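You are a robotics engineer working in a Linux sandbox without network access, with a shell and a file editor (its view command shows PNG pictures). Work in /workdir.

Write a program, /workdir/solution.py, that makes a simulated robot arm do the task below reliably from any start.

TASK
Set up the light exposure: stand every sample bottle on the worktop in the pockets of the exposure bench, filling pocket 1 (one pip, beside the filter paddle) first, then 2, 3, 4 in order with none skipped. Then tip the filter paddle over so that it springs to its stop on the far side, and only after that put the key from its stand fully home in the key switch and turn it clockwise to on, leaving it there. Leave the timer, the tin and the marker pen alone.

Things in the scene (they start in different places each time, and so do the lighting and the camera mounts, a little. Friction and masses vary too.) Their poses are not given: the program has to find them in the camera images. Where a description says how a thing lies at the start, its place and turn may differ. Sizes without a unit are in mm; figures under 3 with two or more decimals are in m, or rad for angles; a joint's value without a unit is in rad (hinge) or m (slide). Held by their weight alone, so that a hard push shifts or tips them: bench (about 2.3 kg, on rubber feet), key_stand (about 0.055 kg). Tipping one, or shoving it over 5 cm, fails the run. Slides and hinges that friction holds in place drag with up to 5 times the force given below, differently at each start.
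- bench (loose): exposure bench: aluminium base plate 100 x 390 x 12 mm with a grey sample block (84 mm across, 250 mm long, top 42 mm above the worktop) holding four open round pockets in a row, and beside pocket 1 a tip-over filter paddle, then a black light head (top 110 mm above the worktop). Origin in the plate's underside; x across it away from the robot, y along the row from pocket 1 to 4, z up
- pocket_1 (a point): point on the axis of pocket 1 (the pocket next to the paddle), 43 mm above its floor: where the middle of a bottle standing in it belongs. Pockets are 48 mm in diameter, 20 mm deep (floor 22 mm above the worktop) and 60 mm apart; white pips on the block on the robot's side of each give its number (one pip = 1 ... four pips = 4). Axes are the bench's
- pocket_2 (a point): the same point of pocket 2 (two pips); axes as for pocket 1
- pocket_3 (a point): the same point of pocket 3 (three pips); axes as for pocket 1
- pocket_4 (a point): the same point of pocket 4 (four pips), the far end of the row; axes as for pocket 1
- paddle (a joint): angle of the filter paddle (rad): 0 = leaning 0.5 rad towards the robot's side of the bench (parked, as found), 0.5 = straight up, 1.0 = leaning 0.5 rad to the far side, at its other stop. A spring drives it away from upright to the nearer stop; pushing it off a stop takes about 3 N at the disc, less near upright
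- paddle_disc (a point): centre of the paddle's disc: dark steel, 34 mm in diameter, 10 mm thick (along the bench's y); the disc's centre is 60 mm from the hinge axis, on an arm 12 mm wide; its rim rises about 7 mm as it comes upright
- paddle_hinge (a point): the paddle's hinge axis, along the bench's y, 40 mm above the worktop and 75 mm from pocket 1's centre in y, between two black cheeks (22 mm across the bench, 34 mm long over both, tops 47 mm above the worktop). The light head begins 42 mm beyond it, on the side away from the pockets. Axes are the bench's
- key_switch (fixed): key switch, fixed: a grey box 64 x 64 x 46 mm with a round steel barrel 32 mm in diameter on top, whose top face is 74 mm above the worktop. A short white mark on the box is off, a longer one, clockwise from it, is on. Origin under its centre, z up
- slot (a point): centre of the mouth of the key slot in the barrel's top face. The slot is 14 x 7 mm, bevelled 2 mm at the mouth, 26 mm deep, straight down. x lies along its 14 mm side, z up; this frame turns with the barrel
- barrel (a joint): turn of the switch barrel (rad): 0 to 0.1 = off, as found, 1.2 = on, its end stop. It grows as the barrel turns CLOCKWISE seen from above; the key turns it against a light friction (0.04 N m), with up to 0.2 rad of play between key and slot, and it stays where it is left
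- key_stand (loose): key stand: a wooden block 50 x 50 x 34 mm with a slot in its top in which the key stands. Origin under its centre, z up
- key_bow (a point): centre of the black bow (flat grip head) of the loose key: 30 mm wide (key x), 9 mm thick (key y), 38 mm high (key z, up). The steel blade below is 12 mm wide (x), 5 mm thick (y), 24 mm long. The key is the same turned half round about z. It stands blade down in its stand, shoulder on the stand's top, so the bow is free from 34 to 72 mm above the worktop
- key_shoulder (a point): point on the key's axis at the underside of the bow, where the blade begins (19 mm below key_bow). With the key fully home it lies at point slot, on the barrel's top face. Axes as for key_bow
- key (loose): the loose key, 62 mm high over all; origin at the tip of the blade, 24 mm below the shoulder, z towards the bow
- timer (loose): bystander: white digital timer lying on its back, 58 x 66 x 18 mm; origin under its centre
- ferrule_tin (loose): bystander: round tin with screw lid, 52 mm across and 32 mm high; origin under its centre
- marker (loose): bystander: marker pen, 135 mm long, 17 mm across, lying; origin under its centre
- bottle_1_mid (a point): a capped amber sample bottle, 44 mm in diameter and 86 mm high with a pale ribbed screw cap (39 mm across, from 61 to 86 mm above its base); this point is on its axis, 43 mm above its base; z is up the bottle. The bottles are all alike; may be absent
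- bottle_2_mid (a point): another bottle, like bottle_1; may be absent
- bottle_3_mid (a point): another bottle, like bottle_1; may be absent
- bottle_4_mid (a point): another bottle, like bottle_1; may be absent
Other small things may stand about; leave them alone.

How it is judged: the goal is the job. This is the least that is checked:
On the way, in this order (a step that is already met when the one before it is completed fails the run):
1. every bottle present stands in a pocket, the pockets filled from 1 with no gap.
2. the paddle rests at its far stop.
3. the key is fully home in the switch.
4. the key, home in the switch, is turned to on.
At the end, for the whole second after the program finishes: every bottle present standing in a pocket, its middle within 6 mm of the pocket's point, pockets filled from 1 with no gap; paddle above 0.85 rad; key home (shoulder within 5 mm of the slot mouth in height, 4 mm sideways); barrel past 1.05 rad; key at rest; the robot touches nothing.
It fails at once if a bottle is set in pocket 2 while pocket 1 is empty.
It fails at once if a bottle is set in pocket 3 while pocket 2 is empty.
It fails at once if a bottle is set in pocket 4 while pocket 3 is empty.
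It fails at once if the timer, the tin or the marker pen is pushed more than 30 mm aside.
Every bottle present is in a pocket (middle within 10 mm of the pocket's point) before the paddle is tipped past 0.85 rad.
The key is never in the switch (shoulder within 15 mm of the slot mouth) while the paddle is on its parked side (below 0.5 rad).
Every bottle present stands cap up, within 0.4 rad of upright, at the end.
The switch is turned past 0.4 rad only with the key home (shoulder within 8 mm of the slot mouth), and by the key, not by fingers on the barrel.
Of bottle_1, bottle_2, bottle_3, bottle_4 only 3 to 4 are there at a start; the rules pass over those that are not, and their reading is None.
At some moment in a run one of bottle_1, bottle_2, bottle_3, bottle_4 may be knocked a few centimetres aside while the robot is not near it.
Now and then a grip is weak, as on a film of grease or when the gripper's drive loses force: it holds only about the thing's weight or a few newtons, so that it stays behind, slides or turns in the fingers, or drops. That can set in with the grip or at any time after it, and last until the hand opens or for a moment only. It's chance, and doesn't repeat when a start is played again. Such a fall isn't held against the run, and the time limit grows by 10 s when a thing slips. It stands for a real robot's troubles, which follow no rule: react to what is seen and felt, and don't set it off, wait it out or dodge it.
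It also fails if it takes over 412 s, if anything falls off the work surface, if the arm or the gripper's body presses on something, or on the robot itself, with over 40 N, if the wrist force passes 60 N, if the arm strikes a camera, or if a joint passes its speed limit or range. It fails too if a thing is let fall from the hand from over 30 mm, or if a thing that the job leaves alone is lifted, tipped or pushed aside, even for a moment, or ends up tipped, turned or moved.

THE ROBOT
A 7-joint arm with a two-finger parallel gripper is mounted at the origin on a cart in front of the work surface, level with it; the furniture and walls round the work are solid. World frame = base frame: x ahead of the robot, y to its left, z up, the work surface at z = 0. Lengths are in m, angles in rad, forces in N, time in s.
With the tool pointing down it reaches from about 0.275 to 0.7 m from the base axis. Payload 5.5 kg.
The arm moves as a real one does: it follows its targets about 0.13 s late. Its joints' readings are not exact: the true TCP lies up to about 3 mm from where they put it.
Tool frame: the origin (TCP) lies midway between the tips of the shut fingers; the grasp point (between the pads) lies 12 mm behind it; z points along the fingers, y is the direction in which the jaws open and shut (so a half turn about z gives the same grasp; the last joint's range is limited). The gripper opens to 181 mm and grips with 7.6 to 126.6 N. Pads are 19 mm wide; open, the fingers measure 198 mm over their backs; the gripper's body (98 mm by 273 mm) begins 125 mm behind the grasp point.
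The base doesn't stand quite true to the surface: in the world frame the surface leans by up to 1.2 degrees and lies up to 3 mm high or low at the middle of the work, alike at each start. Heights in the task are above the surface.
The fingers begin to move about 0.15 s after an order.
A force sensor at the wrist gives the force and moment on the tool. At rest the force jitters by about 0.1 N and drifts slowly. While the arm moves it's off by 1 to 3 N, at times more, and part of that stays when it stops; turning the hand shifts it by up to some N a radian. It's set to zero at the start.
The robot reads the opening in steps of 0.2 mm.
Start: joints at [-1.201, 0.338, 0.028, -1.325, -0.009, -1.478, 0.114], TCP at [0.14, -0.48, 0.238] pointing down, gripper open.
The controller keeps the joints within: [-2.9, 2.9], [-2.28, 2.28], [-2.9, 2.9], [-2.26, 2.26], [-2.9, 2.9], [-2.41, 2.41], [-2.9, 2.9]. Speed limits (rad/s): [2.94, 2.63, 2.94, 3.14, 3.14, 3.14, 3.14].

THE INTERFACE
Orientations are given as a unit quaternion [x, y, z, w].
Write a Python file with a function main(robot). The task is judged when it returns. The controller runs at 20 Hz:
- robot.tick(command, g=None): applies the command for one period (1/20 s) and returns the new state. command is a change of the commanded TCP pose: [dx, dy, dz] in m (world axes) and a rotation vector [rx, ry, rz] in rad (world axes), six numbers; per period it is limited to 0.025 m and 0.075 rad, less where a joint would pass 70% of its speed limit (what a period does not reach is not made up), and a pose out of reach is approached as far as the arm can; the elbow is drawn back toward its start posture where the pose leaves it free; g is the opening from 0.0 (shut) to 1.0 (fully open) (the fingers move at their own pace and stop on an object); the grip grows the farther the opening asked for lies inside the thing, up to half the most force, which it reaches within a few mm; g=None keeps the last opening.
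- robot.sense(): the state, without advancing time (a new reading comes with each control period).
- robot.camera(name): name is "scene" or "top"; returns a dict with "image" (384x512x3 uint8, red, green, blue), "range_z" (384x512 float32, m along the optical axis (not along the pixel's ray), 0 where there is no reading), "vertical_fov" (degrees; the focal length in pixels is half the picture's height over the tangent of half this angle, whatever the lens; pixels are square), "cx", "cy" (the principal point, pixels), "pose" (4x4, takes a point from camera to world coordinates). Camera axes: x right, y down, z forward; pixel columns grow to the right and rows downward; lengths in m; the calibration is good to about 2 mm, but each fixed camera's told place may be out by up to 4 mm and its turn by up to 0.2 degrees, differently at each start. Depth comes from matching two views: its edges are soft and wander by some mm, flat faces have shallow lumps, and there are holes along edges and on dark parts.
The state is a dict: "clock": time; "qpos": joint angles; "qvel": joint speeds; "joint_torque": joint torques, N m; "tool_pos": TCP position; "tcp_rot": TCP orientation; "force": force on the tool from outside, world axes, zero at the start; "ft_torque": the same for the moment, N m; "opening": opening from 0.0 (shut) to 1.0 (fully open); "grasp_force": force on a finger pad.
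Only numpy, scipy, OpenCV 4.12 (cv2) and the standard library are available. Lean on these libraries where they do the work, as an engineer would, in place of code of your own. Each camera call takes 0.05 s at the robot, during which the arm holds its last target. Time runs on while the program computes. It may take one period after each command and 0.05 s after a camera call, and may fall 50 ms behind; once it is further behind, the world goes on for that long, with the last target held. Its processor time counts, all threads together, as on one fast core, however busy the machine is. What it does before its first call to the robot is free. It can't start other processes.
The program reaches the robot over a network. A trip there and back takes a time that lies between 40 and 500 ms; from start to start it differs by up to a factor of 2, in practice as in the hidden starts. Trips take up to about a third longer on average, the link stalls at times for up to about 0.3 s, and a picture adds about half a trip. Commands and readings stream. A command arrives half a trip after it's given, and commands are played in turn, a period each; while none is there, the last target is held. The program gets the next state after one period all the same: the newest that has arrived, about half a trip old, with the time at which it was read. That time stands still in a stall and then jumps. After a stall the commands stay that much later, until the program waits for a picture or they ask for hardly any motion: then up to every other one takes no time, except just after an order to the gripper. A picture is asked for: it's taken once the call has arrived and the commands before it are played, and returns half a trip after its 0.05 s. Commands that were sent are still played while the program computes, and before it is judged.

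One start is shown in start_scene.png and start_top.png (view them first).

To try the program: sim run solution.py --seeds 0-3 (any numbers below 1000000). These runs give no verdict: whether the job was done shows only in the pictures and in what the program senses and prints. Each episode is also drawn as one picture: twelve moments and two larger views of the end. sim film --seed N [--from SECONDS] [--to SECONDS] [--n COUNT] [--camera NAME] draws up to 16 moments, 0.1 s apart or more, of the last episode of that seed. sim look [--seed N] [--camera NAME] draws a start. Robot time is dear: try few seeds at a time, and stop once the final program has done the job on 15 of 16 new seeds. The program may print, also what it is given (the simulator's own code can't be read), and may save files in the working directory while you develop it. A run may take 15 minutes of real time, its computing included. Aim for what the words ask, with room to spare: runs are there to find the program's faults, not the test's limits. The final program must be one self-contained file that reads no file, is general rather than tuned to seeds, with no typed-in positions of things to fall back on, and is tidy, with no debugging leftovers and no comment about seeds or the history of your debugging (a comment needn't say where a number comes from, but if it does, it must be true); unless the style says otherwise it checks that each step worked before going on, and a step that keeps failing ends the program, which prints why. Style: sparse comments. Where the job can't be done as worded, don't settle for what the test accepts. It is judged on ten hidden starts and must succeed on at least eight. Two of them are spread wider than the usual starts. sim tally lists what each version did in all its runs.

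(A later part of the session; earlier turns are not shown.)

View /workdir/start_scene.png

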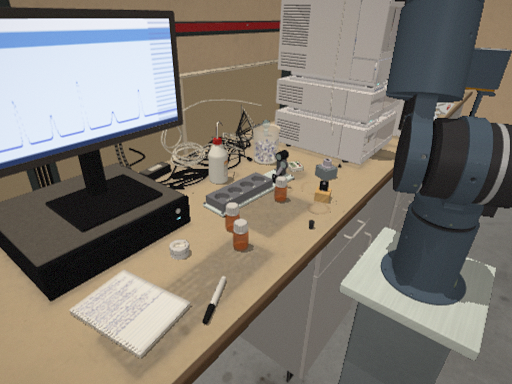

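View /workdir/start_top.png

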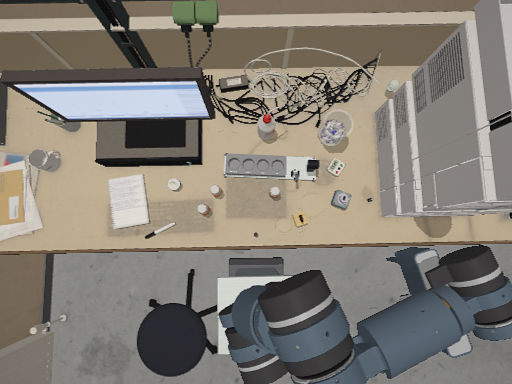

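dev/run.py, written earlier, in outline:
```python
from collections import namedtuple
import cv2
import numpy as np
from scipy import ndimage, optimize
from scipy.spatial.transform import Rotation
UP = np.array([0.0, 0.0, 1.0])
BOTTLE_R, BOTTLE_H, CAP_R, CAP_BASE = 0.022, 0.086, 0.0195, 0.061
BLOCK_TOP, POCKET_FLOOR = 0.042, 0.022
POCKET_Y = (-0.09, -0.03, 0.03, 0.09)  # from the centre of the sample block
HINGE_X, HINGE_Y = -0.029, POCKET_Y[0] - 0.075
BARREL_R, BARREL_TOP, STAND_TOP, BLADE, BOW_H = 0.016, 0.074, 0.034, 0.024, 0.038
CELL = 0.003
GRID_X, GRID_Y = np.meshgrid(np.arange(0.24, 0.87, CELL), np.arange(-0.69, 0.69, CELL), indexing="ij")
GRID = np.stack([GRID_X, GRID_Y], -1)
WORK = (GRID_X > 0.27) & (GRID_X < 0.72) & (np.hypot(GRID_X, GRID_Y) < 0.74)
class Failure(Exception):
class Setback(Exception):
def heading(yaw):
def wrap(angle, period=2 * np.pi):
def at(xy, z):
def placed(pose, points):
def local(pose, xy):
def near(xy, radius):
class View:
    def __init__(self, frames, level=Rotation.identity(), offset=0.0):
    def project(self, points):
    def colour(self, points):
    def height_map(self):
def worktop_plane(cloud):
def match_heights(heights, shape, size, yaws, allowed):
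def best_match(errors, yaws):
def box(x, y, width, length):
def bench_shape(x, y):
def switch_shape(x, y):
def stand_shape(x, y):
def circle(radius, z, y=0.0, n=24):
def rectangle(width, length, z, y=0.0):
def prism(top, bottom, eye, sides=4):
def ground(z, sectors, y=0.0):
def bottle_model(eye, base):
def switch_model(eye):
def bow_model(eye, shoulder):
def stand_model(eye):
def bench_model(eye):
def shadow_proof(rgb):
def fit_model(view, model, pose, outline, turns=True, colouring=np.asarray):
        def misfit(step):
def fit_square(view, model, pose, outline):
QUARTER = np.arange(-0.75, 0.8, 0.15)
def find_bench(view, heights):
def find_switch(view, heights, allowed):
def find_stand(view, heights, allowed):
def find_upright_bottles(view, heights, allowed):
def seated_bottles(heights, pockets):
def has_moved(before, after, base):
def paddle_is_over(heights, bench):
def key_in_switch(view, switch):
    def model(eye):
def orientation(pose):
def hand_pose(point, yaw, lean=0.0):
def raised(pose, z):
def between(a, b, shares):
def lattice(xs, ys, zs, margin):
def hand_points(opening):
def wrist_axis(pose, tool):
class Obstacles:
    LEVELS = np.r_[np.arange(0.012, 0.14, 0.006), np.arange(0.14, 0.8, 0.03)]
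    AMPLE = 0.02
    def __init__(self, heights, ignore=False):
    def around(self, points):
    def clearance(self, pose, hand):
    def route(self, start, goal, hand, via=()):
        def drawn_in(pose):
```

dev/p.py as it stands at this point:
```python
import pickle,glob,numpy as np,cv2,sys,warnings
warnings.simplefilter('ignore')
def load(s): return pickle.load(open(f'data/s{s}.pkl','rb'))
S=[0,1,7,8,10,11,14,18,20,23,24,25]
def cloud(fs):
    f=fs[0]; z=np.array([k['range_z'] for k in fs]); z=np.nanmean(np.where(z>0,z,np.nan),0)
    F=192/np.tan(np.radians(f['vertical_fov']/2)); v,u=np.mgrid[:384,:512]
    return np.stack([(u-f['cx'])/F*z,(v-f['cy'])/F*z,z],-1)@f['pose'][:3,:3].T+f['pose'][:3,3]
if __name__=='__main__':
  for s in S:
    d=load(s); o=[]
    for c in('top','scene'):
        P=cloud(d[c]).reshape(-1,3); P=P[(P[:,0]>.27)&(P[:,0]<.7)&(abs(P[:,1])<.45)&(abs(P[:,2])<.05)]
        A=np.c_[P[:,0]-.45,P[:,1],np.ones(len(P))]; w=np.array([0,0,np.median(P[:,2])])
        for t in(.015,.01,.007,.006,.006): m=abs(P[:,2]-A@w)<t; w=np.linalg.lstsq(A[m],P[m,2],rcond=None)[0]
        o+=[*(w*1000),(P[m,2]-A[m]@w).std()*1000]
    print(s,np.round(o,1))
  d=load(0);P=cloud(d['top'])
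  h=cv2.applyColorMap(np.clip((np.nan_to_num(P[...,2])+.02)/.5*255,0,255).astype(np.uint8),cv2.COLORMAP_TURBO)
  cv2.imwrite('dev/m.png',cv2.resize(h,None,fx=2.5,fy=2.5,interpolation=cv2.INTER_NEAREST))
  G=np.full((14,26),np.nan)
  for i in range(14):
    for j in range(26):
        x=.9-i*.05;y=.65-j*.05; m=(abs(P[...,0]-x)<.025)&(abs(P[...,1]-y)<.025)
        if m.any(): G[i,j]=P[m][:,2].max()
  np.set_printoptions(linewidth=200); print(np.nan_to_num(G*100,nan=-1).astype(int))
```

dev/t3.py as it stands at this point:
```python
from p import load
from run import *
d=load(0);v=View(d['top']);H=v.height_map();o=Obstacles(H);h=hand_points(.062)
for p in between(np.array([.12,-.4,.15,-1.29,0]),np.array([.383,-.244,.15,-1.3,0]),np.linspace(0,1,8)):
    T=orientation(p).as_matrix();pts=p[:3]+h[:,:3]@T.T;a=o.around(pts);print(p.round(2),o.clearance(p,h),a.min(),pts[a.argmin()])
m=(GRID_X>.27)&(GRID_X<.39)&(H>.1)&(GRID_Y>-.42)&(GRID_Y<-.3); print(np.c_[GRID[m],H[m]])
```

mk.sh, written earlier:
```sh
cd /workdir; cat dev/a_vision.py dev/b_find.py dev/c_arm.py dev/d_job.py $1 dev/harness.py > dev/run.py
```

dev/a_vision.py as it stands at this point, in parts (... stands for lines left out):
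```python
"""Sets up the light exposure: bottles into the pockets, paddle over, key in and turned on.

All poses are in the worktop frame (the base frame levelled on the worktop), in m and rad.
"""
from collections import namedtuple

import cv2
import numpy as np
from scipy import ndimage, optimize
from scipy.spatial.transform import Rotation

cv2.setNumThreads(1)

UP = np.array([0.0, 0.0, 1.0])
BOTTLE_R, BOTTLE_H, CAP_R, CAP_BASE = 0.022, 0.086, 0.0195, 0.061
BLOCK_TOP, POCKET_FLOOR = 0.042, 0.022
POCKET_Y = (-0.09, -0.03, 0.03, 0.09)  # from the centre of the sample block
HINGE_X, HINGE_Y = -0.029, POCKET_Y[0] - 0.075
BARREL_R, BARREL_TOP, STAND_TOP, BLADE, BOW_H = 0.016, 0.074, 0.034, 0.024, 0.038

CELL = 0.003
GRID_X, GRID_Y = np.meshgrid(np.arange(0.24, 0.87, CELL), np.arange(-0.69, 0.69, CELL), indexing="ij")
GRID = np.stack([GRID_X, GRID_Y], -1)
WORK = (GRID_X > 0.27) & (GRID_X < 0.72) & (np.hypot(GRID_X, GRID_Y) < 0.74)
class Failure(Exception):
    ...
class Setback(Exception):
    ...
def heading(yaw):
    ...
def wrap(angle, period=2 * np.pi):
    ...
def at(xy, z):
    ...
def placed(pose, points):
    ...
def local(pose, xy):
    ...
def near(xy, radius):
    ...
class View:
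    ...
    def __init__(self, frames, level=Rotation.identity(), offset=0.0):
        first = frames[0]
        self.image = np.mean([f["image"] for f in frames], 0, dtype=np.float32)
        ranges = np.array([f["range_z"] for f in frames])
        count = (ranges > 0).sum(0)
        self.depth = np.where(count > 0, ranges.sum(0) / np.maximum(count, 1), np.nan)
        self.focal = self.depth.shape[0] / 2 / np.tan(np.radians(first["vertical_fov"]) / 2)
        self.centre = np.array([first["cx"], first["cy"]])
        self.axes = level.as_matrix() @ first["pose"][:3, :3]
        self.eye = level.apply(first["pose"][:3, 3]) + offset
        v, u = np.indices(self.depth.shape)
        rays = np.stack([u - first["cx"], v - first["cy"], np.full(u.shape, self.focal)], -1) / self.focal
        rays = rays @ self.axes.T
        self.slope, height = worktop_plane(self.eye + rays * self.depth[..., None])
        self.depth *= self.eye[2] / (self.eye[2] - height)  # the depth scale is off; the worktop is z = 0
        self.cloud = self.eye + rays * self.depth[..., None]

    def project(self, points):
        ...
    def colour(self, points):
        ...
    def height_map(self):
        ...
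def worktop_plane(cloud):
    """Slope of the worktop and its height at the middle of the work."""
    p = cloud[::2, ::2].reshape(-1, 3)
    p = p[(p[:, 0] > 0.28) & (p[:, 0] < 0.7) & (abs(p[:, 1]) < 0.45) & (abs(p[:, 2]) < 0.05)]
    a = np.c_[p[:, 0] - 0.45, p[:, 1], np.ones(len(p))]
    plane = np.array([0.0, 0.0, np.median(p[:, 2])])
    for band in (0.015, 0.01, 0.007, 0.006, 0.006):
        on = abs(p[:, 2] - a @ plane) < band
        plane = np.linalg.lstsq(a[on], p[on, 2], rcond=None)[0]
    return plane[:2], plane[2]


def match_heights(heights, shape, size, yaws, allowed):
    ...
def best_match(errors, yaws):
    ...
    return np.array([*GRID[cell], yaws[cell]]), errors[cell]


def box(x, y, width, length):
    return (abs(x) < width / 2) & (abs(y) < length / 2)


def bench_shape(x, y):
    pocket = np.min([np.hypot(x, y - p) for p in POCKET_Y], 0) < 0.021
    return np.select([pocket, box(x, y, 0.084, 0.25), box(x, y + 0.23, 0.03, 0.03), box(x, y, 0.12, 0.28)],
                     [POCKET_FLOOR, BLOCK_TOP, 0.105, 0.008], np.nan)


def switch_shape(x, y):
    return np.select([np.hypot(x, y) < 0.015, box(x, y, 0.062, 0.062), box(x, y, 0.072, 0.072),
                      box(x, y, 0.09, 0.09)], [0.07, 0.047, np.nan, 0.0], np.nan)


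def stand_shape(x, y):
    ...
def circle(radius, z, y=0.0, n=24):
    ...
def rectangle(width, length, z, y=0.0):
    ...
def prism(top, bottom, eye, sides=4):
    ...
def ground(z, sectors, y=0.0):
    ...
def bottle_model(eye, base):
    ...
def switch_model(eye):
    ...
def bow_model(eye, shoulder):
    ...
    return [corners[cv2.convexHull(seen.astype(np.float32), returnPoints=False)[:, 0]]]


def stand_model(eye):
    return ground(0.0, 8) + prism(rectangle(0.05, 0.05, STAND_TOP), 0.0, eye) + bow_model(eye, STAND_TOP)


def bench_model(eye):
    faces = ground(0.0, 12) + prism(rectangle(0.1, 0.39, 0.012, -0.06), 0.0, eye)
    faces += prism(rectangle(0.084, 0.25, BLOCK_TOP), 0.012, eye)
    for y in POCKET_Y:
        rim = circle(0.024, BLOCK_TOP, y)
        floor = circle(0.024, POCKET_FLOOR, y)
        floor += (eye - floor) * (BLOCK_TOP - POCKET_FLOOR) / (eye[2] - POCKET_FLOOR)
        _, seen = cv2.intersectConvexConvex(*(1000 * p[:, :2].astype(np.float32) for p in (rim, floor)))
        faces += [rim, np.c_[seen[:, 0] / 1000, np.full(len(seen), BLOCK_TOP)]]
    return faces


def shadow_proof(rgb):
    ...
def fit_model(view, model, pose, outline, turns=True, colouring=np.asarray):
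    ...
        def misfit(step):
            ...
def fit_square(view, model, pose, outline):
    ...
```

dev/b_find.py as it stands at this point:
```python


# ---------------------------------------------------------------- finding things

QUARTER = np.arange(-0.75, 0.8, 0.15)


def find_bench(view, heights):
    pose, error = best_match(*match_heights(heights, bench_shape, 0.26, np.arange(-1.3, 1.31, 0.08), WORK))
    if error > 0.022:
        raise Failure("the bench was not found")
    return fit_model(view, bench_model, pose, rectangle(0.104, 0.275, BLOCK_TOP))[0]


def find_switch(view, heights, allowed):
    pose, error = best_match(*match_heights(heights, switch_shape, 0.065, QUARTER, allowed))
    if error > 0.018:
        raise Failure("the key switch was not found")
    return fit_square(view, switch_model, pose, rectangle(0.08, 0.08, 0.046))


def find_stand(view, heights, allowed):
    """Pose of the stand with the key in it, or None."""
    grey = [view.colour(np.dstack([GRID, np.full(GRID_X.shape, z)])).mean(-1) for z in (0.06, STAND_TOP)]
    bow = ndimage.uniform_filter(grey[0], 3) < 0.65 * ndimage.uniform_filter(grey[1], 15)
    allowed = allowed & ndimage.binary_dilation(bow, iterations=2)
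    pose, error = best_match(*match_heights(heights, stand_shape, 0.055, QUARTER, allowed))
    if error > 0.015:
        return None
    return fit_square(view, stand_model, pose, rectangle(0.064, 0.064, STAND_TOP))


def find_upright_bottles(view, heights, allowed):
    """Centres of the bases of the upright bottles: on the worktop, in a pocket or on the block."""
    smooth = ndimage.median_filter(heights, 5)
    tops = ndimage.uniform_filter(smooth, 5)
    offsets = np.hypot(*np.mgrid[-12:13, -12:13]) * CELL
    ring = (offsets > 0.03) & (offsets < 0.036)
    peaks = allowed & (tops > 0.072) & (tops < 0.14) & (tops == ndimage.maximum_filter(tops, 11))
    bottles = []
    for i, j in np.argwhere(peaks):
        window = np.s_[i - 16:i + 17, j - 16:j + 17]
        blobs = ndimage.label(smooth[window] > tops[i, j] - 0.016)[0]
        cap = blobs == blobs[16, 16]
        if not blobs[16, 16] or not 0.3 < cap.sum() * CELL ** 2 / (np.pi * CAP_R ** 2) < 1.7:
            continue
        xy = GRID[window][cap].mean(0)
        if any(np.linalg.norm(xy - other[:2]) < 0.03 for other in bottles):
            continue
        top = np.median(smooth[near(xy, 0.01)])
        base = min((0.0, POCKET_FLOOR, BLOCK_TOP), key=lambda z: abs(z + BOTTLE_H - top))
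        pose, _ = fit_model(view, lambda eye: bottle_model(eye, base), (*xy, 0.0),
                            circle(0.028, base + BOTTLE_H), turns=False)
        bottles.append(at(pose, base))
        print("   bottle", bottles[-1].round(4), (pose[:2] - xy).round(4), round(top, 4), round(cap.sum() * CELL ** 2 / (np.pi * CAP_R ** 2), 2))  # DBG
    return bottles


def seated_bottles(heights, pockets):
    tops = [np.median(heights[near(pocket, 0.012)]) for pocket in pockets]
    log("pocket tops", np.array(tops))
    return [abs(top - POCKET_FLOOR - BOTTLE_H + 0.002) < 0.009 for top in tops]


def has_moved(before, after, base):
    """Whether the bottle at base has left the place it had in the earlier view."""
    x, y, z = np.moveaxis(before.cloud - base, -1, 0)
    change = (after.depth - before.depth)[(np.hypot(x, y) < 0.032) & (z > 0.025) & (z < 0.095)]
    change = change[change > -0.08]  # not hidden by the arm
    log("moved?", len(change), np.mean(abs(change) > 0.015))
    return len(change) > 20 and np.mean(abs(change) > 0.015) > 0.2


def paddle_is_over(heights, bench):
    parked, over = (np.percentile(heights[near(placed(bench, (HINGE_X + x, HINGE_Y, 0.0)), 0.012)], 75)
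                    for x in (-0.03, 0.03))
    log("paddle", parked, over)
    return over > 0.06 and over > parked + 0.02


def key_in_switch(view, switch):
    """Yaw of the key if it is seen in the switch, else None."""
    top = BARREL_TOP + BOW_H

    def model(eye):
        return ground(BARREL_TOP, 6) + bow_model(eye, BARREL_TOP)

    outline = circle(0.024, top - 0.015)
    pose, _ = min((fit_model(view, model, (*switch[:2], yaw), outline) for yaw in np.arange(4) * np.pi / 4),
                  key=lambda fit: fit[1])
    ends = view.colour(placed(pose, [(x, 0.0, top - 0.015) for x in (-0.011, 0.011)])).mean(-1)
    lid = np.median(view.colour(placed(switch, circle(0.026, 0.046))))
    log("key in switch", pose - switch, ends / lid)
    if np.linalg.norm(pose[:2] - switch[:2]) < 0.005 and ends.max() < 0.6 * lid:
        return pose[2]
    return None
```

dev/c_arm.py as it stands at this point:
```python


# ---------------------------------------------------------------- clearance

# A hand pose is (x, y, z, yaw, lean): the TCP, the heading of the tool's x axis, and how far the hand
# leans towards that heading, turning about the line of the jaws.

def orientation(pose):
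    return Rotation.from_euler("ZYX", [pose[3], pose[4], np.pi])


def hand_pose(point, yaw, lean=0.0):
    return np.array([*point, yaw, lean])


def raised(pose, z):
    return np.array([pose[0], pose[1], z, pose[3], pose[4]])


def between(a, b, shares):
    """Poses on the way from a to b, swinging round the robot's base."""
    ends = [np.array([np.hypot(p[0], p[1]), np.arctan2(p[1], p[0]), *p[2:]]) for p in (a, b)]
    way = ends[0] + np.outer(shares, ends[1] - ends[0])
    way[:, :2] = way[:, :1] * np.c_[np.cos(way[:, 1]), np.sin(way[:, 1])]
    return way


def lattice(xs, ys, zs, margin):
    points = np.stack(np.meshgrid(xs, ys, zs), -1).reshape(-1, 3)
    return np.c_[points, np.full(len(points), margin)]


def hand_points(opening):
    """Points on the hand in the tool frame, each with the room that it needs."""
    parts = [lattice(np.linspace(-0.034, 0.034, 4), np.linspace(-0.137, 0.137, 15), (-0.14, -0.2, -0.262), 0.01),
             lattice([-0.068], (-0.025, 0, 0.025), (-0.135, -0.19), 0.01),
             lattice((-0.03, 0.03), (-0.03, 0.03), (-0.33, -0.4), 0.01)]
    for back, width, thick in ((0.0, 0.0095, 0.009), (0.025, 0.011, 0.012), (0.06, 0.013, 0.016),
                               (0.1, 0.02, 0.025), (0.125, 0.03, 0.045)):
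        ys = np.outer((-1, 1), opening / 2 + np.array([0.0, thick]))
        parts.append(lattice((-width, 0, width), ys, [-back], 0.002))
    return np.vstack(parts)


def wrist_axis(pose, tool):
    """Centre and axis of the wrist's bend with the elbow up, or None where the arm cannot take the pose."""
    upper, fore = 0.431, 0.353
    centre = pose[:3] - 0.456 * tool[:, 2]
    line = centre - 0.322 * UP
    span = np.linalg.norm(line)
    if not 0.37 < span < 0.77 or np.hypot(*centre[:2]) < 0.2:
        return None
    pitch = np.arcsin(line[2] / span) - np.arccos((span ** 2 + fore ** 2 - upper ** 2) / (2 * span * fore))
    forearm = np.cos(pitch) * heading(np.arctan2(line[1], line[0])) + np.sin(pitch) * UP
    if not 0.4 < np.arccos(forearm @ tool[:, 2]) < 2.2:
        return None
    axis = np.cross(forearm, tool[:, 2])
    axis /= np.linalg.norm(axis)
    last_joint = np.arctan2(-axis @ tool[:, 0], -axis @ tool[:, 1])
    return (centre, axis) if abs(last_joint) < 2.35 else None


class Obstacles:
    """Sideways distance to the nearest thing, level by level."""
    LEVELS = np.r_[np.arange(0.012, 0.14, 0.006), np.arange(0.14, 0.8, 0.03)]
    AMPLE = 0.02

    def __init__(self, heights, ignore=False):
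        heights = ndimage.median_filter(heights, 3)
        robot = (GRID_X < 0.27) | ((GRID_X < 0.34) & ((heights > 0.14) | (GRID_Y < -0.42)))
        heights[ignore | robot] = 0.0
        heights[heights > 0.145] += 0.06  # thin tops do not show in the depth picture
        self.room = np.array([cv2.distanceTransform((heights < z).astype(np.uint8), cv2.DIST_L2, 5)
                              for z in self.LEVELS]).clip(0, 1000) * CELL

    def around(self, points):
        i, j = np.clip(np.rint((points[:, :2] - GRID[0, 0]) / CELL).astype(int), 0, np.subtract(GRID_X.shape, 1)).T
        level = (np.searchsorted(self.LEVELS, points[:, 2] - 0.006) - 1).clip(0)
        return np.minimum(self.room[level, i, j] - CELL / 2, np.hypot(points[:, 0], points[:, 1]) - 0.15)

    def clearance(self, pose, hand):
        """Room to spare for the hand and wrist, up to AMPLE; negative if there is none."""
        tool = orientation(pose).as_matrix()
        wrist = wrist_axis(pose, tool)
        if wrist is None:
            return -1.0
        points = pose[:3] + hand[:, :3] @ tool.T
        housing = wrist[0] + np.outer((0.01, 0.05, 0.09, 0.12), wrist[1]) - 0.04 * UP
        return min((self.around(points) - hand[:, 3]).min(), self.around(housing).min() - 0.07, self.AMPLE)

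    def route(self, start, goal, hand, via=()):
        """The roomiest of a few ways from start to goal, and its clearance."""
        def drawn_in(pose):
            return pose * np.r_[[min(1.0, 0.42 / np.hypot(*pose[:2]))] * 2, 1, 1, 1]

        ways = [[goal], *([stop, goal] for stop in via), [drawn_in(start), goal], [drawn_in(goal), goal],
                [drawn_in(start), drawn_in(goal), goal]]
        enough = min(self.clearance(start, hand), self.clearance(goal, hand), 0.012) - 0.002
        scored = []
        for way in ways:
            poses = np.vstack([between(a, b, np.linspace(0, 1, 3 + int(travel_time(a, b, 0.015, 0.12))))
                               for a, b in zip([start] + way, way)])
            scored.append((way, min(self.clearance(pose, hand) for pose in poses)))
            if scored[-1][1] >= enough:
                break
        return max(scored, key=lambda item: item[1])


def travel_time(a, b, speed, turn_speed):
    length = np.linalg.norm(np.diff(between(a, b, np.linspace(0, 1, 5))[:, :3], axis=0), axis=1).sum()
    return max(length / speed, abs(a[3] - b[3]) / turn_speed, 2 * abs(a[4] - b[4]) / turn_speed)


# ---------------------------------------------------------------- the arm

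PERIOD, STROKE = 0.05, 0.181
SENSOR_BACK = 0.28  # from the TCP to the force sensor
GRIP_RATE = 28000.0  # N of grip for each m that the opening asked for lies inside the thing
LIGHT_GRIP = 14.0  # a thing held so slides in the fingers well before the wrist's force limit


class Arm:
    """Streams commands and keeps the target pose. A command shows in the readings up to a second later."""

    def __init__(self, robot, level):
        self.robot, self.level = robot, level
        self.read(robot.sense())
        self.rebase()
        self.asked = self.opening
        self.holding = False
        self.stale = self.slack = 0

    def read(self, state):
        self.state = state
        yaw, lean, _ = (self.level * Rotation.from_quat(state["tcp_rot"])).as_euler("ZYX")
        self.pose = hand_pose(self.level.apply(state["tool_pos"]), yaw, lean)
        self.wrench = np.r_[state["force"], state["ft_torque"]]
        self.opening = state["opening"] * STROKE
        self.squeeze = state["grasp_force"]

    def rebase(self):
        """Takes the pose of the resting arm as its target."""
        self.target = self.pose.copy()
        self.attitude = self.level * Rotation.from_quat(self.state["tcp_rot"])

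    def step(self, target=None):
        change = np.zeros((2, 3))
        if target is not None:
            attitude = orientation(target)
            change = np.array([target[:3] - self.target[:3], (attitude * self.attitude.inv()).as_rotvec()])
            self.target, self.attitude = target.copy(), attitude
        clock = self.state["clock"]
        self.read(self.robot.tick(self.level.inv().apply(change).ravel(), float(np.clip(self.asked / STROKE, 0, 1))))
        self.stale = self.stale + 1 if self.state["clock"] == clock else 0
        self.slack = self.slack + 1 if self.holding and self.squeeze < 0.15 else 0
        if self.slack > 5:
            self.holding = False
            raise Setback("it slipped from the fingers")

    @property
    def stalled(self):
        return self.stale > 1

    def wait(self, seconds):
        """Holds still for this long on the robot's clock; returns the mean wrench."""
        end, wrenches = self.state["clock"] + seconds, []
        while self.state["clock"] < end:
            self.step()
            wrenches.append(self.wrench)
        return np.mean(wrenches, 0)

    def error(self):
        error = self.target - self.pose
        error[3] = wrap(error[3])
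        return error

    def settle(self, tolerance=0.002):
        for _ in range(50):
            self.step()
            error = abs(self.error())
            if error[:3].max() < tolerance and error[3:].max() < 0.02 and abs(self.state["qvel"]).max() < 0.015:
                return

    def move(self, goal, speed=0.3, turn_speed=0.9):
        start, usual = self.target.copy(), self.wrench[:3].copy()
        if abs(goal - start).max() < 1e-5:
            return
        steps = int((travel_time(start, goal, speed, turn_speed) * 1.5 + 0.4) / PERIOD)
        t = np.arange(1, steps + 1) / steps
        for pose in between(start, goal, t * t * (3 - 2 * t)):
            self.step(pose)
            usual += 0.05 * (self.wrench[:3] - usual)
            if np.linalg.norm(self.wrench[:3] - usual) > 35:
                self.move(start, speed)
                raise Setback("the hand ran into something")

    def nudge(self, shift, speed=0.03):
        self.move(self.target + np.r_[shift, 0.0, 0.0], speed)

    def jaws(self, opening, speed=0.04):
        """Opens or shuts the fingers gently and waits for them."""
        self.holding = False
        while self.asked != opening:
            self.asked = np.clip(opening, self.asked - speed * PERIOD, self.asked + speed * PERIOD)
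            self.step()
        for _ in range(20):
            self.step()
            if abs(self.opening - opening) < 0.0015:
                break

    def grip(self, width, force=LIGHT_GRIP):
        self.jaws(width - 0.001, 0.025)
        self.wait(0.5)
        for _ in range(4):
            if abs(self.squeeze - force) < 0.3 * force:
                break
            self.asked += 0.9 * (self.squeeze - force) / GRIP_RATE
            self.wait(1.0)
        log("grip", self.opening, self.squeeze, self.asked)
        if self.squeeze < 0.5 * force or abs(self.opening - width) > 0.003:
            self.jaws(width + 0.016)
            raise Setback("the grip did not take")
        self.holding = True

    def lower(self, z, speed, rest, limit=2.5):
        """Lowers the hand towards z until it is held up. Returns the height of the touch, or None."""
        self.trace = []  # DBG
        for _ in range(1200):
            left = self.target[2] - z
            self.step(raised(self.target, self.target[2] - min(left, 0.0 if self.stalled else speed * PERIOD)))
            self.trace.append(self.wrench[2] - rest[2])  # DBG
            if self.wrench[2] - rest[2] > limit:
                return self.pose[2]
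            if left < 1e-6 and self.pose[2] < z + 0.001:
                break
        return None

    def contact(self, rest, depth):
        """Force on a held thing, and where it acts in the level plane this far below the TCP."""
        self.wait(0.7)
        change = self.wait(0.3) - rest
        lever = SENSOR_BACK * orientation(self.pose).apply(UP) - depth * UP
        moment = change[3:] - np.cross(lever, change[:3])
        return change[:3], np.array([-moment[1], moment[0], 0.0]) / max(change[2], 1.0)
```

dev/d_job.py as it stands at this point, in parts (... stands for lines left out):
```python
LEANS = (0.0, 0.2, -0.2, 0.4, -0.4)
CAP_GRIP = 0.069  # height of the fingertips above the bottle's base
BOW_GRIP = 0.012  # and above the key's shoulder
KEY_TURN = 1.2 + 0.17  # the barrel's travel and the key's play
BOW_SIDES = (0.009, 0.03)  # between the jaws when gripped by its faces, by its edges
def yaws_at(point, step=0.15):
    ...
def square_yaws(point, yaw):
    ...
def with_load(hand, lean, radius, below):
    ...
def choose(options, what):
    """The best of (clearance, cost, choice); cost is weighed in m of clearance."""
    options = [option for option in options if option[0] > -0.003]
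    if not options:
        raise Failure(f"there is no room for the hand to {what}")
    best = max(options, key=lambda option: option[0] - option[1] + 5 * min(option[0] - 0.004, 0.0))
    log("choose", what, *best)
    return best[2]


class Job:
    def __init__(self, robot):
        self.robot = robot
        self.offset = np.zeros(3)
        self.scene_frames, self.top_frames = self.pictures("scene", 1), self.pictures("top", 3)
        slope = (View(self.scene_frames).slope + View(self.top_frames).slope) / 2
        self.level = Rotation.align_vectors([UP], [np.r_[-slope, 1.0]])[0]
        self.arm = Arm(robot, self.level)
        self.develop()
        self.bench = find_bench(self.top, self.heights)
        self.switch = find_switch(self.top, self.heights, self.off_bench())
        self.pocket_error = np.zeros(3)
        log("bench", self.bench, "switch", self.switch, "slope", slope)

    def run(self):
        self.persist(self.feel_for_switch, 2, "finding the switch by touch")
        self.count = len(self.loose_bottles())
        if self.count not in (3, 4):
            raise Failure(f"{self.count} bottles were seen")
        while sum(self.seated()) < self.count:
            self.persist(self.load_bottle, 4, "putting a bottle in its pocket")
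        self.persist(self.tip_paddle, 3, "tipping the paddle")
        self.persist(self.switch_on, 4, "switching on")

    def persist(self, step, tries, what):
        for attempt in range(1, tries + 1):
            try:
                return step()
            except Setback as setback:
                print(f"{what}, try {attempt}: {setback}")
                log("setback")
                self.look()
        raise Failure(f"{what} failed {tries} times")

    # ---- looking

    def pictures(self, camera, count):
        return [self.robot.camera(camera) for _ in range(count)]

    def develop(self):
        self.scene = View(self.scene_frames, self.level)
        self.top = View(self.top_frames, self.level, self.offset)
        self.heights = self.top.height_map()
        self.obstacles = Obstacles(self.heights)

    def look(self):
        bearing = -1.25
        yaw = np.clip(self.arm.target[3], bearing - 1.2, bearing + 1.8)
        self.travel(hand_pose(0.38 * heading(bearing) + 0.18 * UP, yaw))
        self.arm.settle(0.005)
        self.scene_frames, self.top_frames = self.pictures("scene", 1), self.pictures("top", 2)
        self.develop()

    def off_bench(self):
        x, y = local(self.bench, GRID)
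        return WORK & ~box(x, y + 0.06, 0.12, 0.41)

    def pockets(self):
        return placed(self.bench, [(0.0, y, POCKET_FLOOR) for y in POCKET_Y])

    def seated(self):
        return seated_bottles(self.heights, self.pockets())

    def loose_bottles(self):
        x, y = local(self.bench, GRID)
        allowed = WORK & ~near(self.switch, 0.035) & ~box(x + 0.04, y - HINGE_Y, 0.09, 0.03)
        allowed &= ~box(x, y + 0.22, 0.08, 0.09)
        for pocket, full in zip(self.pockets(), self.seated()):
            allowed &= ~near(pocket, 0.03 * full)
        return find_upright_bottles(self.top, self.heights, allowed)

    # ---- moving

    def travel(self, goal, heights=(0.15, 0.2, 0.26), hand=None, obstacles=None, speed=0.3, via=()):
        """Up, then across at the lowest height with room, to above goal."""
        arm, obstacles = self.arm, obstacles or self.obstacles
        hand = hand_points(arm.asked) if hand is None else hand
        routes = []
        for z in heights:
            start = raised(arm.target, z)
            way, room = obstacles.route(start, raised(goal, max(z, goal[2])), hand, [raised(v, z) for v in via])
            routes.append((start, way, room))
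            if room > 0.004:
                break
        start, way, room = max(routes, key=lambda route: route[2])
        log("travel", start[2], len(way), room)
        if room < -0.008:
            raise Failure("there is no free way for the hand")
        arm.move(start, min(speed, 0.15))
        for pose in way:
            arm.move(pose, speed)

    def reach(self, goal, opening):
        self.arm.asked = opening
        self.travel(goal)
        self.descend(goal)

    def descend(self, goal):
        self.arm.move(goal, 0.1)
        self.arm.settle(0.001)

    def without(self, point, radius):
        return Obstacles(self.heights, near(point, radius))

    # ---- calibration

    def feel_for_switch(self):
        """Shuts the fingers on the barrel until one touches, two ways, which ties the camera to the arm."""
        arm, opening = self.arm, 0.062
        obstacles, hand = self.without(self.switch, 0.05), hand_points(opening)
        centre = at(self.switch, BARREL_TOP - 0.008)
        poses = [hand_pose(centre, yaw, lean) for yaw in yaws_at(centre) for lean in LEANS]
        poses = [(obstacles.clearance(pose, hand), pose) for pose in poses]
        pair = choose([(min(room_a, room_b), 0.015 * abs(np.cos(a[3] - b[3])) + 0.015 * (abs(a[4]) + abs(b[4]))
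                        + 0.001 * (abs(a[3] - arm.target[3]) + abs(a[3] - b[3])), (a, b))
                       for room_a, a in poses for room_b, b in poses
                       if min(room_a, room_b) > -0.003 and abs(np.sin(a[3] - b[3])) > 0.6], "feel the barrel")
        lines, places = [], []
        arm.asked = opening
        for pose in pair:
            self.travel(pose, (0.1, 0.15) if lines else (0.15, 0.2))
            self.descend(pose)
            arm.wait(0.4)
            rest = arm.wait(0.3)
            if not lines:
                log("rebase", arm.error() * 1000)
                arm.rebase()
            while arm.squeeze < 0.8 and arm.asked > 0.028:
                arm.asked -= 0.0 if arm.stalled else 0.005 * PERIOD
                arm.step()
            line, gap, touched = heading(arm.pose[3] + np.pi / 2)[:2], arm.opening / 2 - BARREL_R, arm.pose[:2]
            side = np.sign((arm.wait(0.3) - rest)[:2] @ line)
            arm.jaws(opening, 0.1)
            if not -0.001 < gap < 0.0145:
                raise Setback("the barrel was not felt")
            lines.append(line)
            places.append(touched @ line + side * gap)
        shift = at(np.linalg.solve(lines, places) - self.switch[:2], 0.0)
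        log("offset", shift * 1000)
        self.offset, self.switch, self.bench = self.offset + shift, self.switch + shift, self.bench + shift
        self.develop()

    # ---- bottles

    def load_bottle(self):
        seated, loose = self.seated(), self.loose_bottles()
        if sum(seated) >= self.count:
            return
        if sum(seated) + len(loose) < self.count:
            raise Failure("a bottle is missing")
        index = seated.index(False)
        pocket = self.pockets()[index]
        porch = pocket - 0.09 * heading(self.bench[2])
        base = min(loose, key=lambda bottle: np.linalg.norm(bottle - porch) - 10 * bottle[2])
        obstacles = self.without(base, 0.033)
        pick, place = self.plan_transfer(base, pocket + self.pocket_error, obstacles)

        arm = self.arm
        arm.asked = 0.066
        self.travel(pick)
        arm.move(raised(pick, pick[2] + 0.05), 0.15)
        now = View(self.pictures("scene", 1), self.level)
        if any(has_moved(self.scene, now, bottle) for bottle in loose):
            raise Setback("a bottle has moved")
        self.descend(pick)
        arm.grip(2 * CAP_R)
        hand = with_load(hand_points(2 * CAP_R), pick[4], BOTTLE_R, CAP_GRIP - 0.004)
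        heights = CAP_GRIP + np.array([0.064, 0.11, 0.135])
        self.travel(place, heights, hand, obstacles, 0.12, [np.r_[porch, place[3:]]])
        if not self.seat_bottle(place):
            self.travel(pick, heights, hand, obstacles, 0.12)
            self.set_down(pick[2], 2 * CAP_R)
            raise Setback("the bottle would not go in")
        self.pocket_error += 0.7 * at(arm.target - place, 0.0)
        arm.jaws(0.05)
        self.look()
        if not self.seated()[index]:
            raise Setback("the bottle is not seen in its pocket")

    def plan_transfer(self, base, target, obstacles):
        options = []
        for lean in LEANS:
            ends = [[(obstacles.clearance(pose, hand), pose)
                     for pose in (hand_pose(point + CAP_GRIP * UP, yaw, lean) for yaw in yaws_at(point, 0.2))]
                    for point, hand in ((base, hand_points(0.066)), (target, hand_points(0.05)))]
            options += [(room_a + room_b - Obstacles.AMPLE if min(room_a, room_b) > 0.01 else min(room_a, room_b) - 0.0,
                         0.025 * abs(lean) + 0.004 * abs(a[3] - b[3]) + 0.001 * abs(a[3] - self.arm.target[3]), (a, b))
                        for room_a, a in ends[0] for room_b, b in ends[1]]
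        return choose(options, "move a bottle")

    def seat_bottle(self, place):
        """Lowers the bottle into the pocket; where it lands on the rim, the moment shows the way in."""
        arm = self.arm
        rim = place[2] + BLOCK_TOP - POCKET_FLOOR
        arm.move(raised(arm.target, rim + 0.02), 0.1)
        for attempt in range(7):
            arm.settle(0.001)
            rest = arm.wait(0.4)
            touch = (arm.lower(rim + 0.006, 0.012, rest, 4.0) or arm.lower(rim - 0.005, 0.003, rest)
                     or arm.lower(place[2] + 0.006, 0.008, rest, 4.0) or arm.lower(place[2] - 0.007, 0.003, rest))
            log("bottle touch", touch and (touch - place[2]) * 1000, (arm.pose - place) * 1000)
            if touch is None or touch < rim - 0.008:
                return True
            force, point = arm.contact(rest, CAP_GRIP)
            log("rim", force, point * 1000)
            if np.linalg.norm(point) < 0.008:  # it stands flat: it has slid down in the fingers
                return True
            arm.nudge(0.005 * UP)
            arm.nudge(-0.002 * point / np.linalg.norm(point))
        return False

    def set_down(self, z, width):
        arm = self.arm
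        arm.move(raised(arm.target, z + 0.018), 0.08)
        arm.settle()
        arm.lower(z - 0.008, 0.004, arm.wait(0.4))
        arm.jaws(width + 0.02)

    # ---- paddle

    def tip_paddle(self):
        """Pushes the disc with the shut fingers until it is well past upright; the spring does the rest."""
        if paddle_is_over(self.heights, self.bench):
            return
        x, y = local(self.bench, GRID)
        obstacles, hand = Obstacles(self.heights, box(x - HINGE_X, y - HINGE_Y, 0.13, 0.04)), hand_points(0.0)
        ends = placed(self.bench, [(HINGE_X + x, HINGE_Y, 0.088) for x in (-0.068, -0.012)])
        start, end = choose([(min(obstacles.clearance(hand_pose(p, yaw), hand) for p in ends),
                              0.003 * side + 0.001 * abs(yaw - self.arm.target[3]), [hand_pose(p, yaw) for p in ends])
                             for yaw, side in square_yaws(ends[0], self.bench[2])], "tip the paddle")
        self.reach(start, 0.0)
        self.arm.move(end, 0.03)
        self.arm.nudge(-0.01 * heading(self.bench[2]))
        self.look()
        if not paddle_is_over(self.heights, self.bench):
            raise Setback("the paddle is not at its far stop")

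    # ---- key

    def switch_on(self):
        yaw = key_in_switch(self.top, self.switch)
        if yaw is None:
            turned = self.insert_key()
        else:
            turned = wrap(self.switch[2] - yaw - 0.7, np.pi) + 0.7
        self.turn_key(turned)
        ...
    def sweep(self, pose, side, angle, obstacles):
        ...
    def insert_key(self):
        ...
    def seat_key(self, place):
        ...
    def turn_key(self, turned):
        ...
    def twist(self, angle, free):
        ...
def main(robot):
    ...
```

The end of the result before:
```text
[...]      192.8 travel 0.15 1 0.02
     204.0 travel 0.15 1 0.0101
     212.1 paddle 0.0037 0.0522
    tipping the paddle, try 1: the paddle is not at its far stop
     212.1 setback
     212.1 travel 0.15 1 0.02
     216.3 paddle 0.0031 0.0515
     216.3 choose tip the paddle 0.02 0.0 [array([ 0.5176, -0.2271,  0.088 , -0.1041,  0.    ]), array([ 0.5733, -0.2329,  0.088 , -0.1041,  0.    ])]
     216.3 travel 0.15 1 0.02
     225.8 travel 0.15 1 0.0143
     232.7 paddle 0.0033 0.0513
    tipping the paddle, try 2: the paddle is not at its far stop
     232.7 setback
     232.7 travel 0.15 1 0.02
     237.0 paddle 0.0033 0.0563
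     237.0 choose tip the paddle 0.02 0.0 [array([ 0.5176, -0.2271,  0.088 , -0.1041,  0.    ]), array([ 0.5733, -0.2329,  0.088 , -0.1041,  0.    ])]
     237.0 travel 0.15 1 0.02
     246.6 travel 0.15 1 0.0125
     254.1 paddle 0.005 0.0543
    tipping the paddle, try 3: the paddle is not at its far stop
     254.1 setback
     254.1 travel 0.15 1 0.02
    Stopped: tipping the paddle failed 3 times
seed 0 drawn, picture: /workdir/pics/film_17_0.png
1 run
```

```bash
cd /workdir; cat > dev/lg.py <<'E'
import pickle,numpy as np
def read(tag):
    f=open(f'/workdir/logs/{tag}.pkl','rb');T=[];C=[]
    while True:
        try: x=pickle.load(f)
        except Exception: break
        (T if x[0]=='t' else C).append(x[1:])
    return T,C
def looks(C):
    out=[];cur=None
    for n,f,t in C:
        if n=='scene': cur={'scene':[f],'top':[],'t':t};out.append(cur)
        else: cur['top'].append(f)
    return [o for o in out if o['top']]
E
cd dev; python3 - <<'E'
from lg import *
from run import *
T,C=read('322147');L=looks(C);o=[]
for l in (L[-4],L[-1]):
    v=View(l['top']);s=View(l['scene'])
    h=cv2.applyColorMap(np.clip(np.nan_to_num(v.cloud[...,2])*2000,0,255).astype('u1'),cv2.COLORMAP_TURBO)
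    o.append(np.hstack([cv2.resize(a,None,fx=6,fy=6,interpolation=i) for a,i in((v.image[140:210,240:350,::-1].astype('u1'),2),(h[140:210,240:350],0),(s.image[130:200,220:310,::-1].astype('u1'),2))]))
cv2.imwrite('m.png',np.vstack(o))
np.set_printoptions(suppress=True,linewidth=200,precision=2)
F=np.array([[t[2]['clock'],*t[2]['force'],*t[2]['tool_pos']*1e3,t[2]['grasp_force']] for t in T]);i=np.linalg.norm(F[:,1:4],axis=1).argmax();print(F[i-20:i+20:2])
print(F[(F[:,0]>200)&(F[:,0]<205)][::6])
E
```

View /workdir/dev/m.png

```text
[[ 201.89  -17.44   -1.21   10.91  536.79 -232.07   83.04    6.29]
 [ 201.99  -18.11   -1.82   11.38  539.32 -232.59   83.06    6.33]
 [ 202.09  -17.99   -2.05   11.04  541.89 -233.03   83.07    6.34]
 [ 202.18  -17.87   -2.3    10.87  544.05 -233.35   83.07    6.33]
 [ 202.3   -18.04   -2.45   11.47  547.28 -233.78   83.06    6.31]
 [ 202.4   -18.04   -2.51   10.75  549.83 -234.09   83.04    6.3 ]
 [ 202.48  -17.91   -2.92   10.84  551.91 -234.32   83.03    6.29]
 [ 202.59  -17.74   -2.99   10.97  554.53 -234.6    83.01    6.28]
 [ 202.69  -18.01   -3.28   11.24  556.86 -234.83   83.      6.26]
 [ 202.81  -26.93   -0.96   21.97  558.16 -235.04   83.07   10.85]
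 [ 202.91  -33.57    1.56   30.71  558.9  -235.21   83.26   14.37]
 [ 203.    -14.79   -1.29    7.96  561.64 -235.19   83.29    4.56]
 [ 203.08  -11.36   -1.49    5.92  564.97 -234.57   83.02    3.15]
 [ 203.2    -8.96   -1.32    3.98  568.28 -234.61   82.7     2.19]
 [ 203.29   -9.16   -1.63    3.66  569.69 -234.71   82.68    1.89]
 [ 203.38   -7.85   -2.47    2.91  571.25 -234.44   82.67    1.48]
 [ 203.45   -8.04   -2.46    2.54  572.34 -234.09   82.66    1.28]
 [ 203.59   -8.01   -2.4     2.7   573.35 -233.83   82.63    1.28]
 [ 203.7    -7.5    -2.42    2.24  573.53 -233.76   82.62    1.13]
 [ 203.77   -7.89   -2.81    2.32  573.55 -233.71   82.62    1.13]]
[[ 200.03   -5.37   -1.62    0.34  518.11 -227.94   83.      0.  ]
 [ 200.35   -5.16   -1.48    0.25  518.02 -227.91   83.      0.  ]
 [ 200.65   -5.47   -1.51    0.21  518.39 -227.98   83.07    0.  ]
 [ 200.95   -5.4    -1.57    0.24  521.07 -228.3    82.99    0.  ]
 [ 201.21   -5.46   -1.23    0.14  524.95 -228.76   82.94    0.  ]
 [ 201.55  -15.16    1.12    7.89  529.85 -229.77   82.8     5.13]
 [ 201.84  -17.74   -0.81   11.02  535.54 -231.78   83.03    6.32]
 [ 202.14  -18.21   -2.33   11.12  543.19 -233.23   83.07    6.33]
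 [ 202.45  -17.81   -2.69   11.1   551.08 -234.23   83.04    6.29]
 [ 202.74  -21.8    -2.6    16.36  557.78 -234.94   83.01    8.51]
 [ 203.03  -13.36   -2.11    7.34  563.04 -234.98   83.22    3.94]
 [ 203.32   -8.67   -2.18    3.58  570.32 -234.65   82.68    1.72]
 [ 203.65   -8.05   -2.56    2.62  573.51 -233.79   82.62    1.27]
 [ 203.92   -6.29   -3.49    2.1   573.58 -233.57   82.6     0.94]
 [ 204.25   -6.38   -1.23   -0.31  567.02 -232.37   82.26    0.5 ]
 [ 204.53   -6.57   -1.57   -1.56  563.9  -232.76   82.83    0.74]
 [ 204.79   -7.04   -0.54   -2.74  560.21 -231.86   86.45    0.87]]
```

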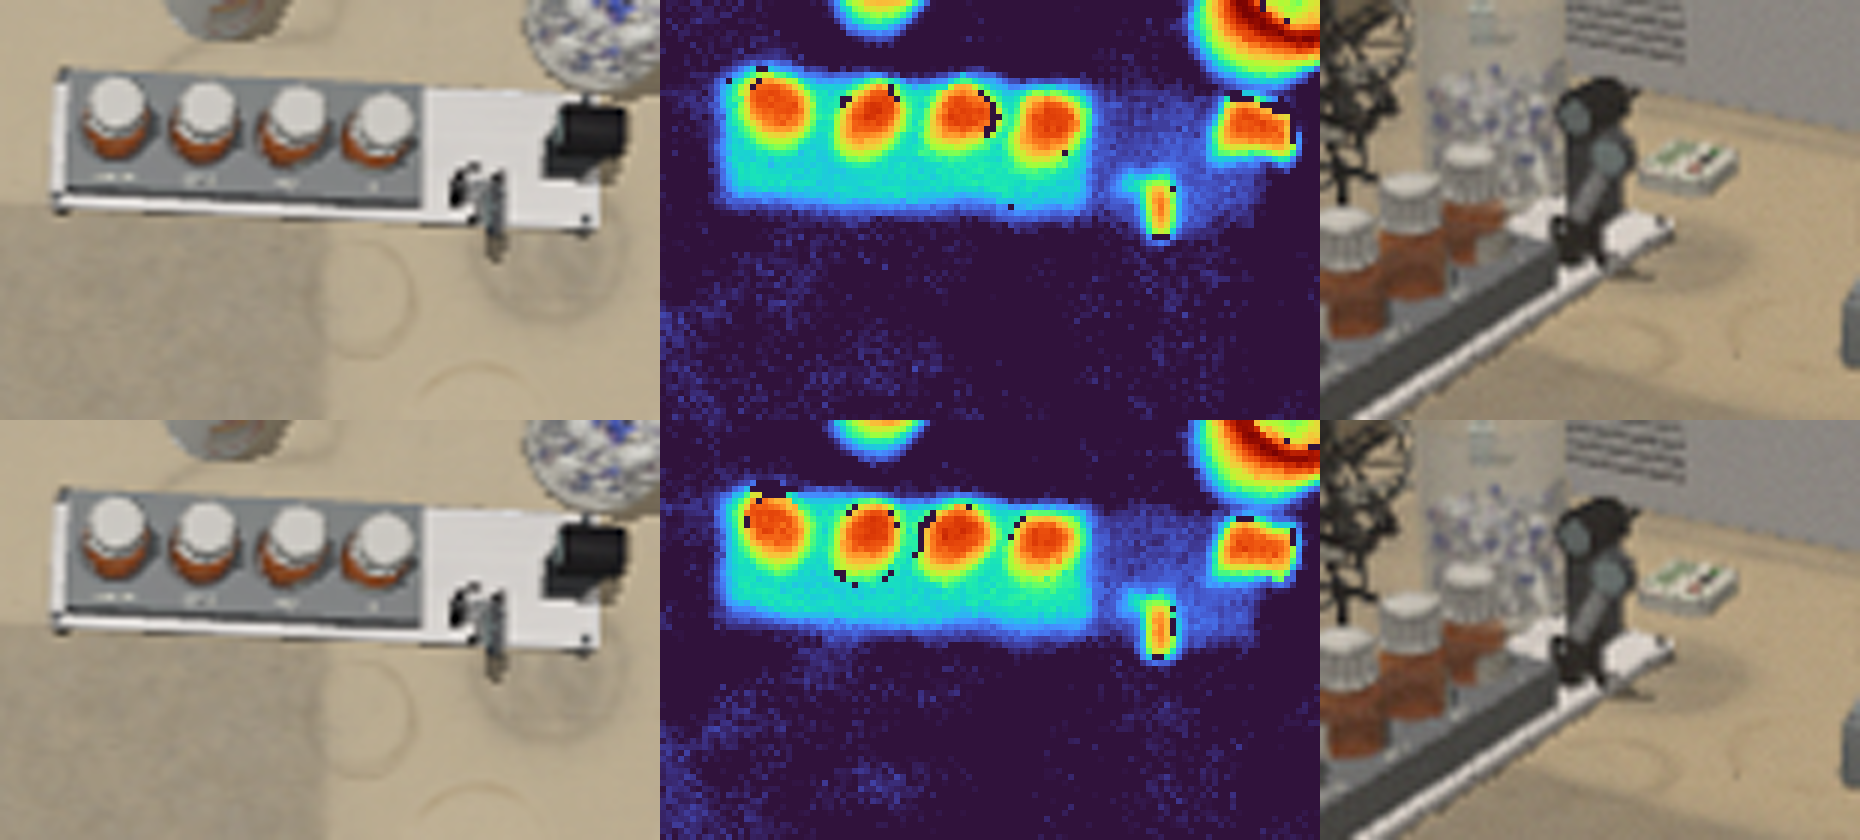

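```bash
cd /workdir; python3 - <<'E'
def sub(fn,*pairs):
    s=open(fn).read()
    for a,b in pairs:
        assert a in s,a
        s=s.replace(a,b)
    open(fn,'w').write(s)
open('dev/ed.py','w').write('''def sub(fn,*pairs):
    s=open(fn).read()
    for a,b in pairs:
        assert a in s,a
        s=s.replace(a,b)
    open(fn,'w').write(s)
def block(fn,a,b,new):
    s=open(fn).read(); i=s.index(a); j=s.index(b,i) if b else len(s)
    open(fn,'w').write(s[:i]+new+s[j:])
''')
import sys; sys.path.insert(0,'dev')
from ed import *
sub('dev/a_vision.py',('level.apply(first["pose"][:3, 3]) + offset','level.apply(first["pose"][:3, 3] - MIDDLE) + MIDDLE + offset'),
("UP = np.array([0.0, 0.0, 1.0])\n","UP = np.array([0.0, 0.0, 1.0])\nMIDDLE = np.array([0.45, 0.0, 0.0])  # of the arm's reach, where the worktop is taken to be at z = 0\n"),
("p[:, 0] - 0.45, p[:, 1]","p[:, :2] - MIDDLE[:2]"),
("def bench_model(eye):","def bench_model(eye, seated):"),
("np.full(len(seen), BLOCK_TOP)]]\n","""np.full(len(seen), BLOCK_TOP)]]
    for y in np.array(POCKET_Y)[seated]:
        faces += prism(circle(BOTTLE_R, POCKET_FLOOR + 0.057, y), BLOCK_TOP, eye, 2)
        faces += prism(circle(CAP_R, POCKET_FLOOR + BOTTLE_H, y), POCKET_FLOOR + CAP_BASE, eye, 2)
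"""))
block('dev/a_vision.py',"def bench_shape","def switch_shape",'''def bench_shape(x, y, seated):
    gaps = [np.hypot(x, y - p) for p in POCKET_Y]
    areas = [gap < (0.03 if full else 0.021) for gap, full in zip(gaps, seated)]
    return np.select(areas + [box(x, y, 0.084, 0.25), box(x, y + 0.23, 0.03, 0.03), box(x, y, 0.12, 0.28)],
                     [*np.where(seated, np.nan, POCKET_FLOOR), BLOCK_TOP, 0.105, 0.008], np.nan)


''')
block('dev/b_find.py',"def find_bench","def find_switch",'''def find_bench(view, heights, seated):
    pose, error = best_match(*match_heights(heights, partial(bench_shape, seated=seated), 0.26,
                                            np.arange(-1.3, 1.31, 0.08), WORK))
    if error > 0.022:
        raise Failure("the bench was not found")
    return fit_model(view, partial(bench_model, seated=seated), pose, rectangle(0.104, 0.275, BLOCK_TOP))[0]


''')
sub('dev/b_find.py',("lambda eye: bottle_model(eye, base)","partial(bottle_model, base=base)"),('    log("pocket tops", np.array(tops))\n',''))
sub('dev/a_vision.py',("from collections import namedtuple","from functools import partial"))
sub('dev/c_arm.py',('self.level.apply(state["tool_pos"]), yaw','self.level.apply(state["tool_pos"] - MIDDLE) + MIDDLE, yaw'),
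("def move(self, goal, speed=0.3, turn_speed=0.9):","def move(self, goal, speed=0.35, turn_speed=1.1, limit=25.0):"),
("usual += 0.05 * (self.wrench[:3] - usual)","usual += 0.03 * (self.wrench[:3] - usual)"),
("""> 35:
                self.move(start, speed)""","""> limit:
                self.move(start, speed, limit=np.inf)"""))
sub('dev/d_job.py',("find_bench(self.top, self.heights)","find_bench(self.top, self.heights, [False] * 4)"),("speed=0.3, via","speed=0.35, via"))
block('dev/d_job.py',"    def tip_paddle","    # ---- key",'''    def tip_paddle(self):
        """Pushes the disc with the shut fingers until it is well past upright; the spring does the rest."""
        self.bench = find_bench(self.top, self.heights, [i < self.count for i in range(4)])
        log("bench", self.bench)
        if paddle_is_over(self.heights, self.bench):
            return
        x, y = local(self.bench, GRID)
        obstacles, hand = Obstacles(self.heights, box(x - HINGE_X, y - HINGE_Y, 0.12, 0.04)), hand_points(0.0)
        # The fingers climb with the rim at first: their friction would otherwise lock the paddle.
        way = placed(self.bench, [(HINGE_X + x, HINGE_Y, z) for x, z in ((-0.068, 0.064), (-0.042, 0.09), (-0.012, 0.091))])
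        yaw = choose([(min(obstacles.clearance(hand_pose(p, yaw), hand) for p in way),
                       0.003 * side + 0.001 * abs(yaw - self.arm.target[3]), yaw)
                      for yaw, side in square_yaws(way[0], self.bench[2])], "tip the paddle")
        self.reach(hand_pose(way[0], yaw), 0.0)
        for point in way[1:]:
            self.arm.move(hand_pose(point, yaw), 0.02, limit=10.0)
        self.look()
        if not paddle_is_over(self.heights, self.bench):
            raise Setback("the paddle is not at its far stop")

''')
E
sh dev/mk.sh; cd dev; cat > t3.py <<'E'
from p import load
from run import *
np.set_printoptions(suppress=True,linewidth=250)
d=load(18);v=View(d['top']);H=v.height_map();c=np.array([.538,-.419,.086]);o=Obstacles(H,near(c,.05));h=hand_points(.025)
Y=np.arange(-3,2.1,.2);print(Y.round(1))
for l in(-.6,-.5,-.4,-.3,-.2,0,.2,.3,.4,.5,.6): print(l,[int(max(-99,o.clearance(hand_pose(c,y,l),h)*1000)) for y in Y])
E
python3 t3.py
```

```text
[-3.  -2.8 -2.6 -2.4 -2.2 -2.  -1.8 -1.6 -1.4 -1.2 -1.  -0.8 -0.6 -0.4 -0.2  0.   0.2  0.4  0.6  0.8  1.   1.2  1.4  1.6  1.8  2. ]
-0.6 [-99, -99, -99, -99, 20, 20, 20, 20, 20, 20, -99, -99, -99, -99, -11, -11, -16, -59, -71, -71, -71, -99, -99, -99, -99, -99]
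-0.5 [-99, -99, -99, 12, 20, 20, 20, 20, 20, 20, 20, 12, -99, -11, -11, -11, -11, -39, -71, -71, -71, -99, -99, -99, -99, -99]
-0.4 [-99, -99, -99, 3, 20, 20, 20, 20, 20, 20, 20, 1, -11, -11, -11, -11, -11, -34, -68, -71, -71, -99, -99, -99, -99, -99]
-0.3 [-99, -99, -11, -5, 15, 20, 20, 20, 20, 20, 14, -8, -11, -11, -11, -11, -11, -17, -41, -62, -71, -71, -99, -99, -99, -99]
-0.2 [-99, -11, -11, -11, 3, 20, 20, 20, 20, 20, 0, -11, -11, -11, -11, -11, -11, -11, -20, -31, -41, -50, -53, -99, -99, -99]
0 [-11, -11, -11, -11, -11, 0, 20, 20, 20, -1, -11, -11, -11, -11, -11, -11, -11, -11, -11, -11, -11, 6, 9, 12, -99, -99]
0.2 [-11, -11, -13, -29, -38, -47, -53, -55, -99, -99, -99, -99, -99, -99, -99, -99, -99, -11, -11, -11, 9, 20, 20, 20, 20, -99]
0.3 [-11, -11, -35, -56, -71, -71, -99, -99, -99, -99, -99, -99, -99, -99, -99, -99, -99, -99, -11, 0, 20, 20, 20, 20, 20, -99]
0.4 [-11, -24, -59, -71, -71, -71, -99, -99, -99, -99, -99, -99, -99, -99, -99, -99, -99, -99, -99, 9, 20, 20, 20, 20, 20, 20]
0.5 [-11, -29, -68, -71, -71, -99, -99, -99, -99, -99, -99, -99, -99, -99, -99, -99, -99, -99, -99, 17, 20, 20, 20, 20, 20, 20]
0.6 [-11, -47, -71, -71, -71, -99, -99, -99, -99, -99, -99, -99, -99, -99, -99, -99, -99, -99, -99, 20, 20, 20, 20, 20, 20, 20]
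```

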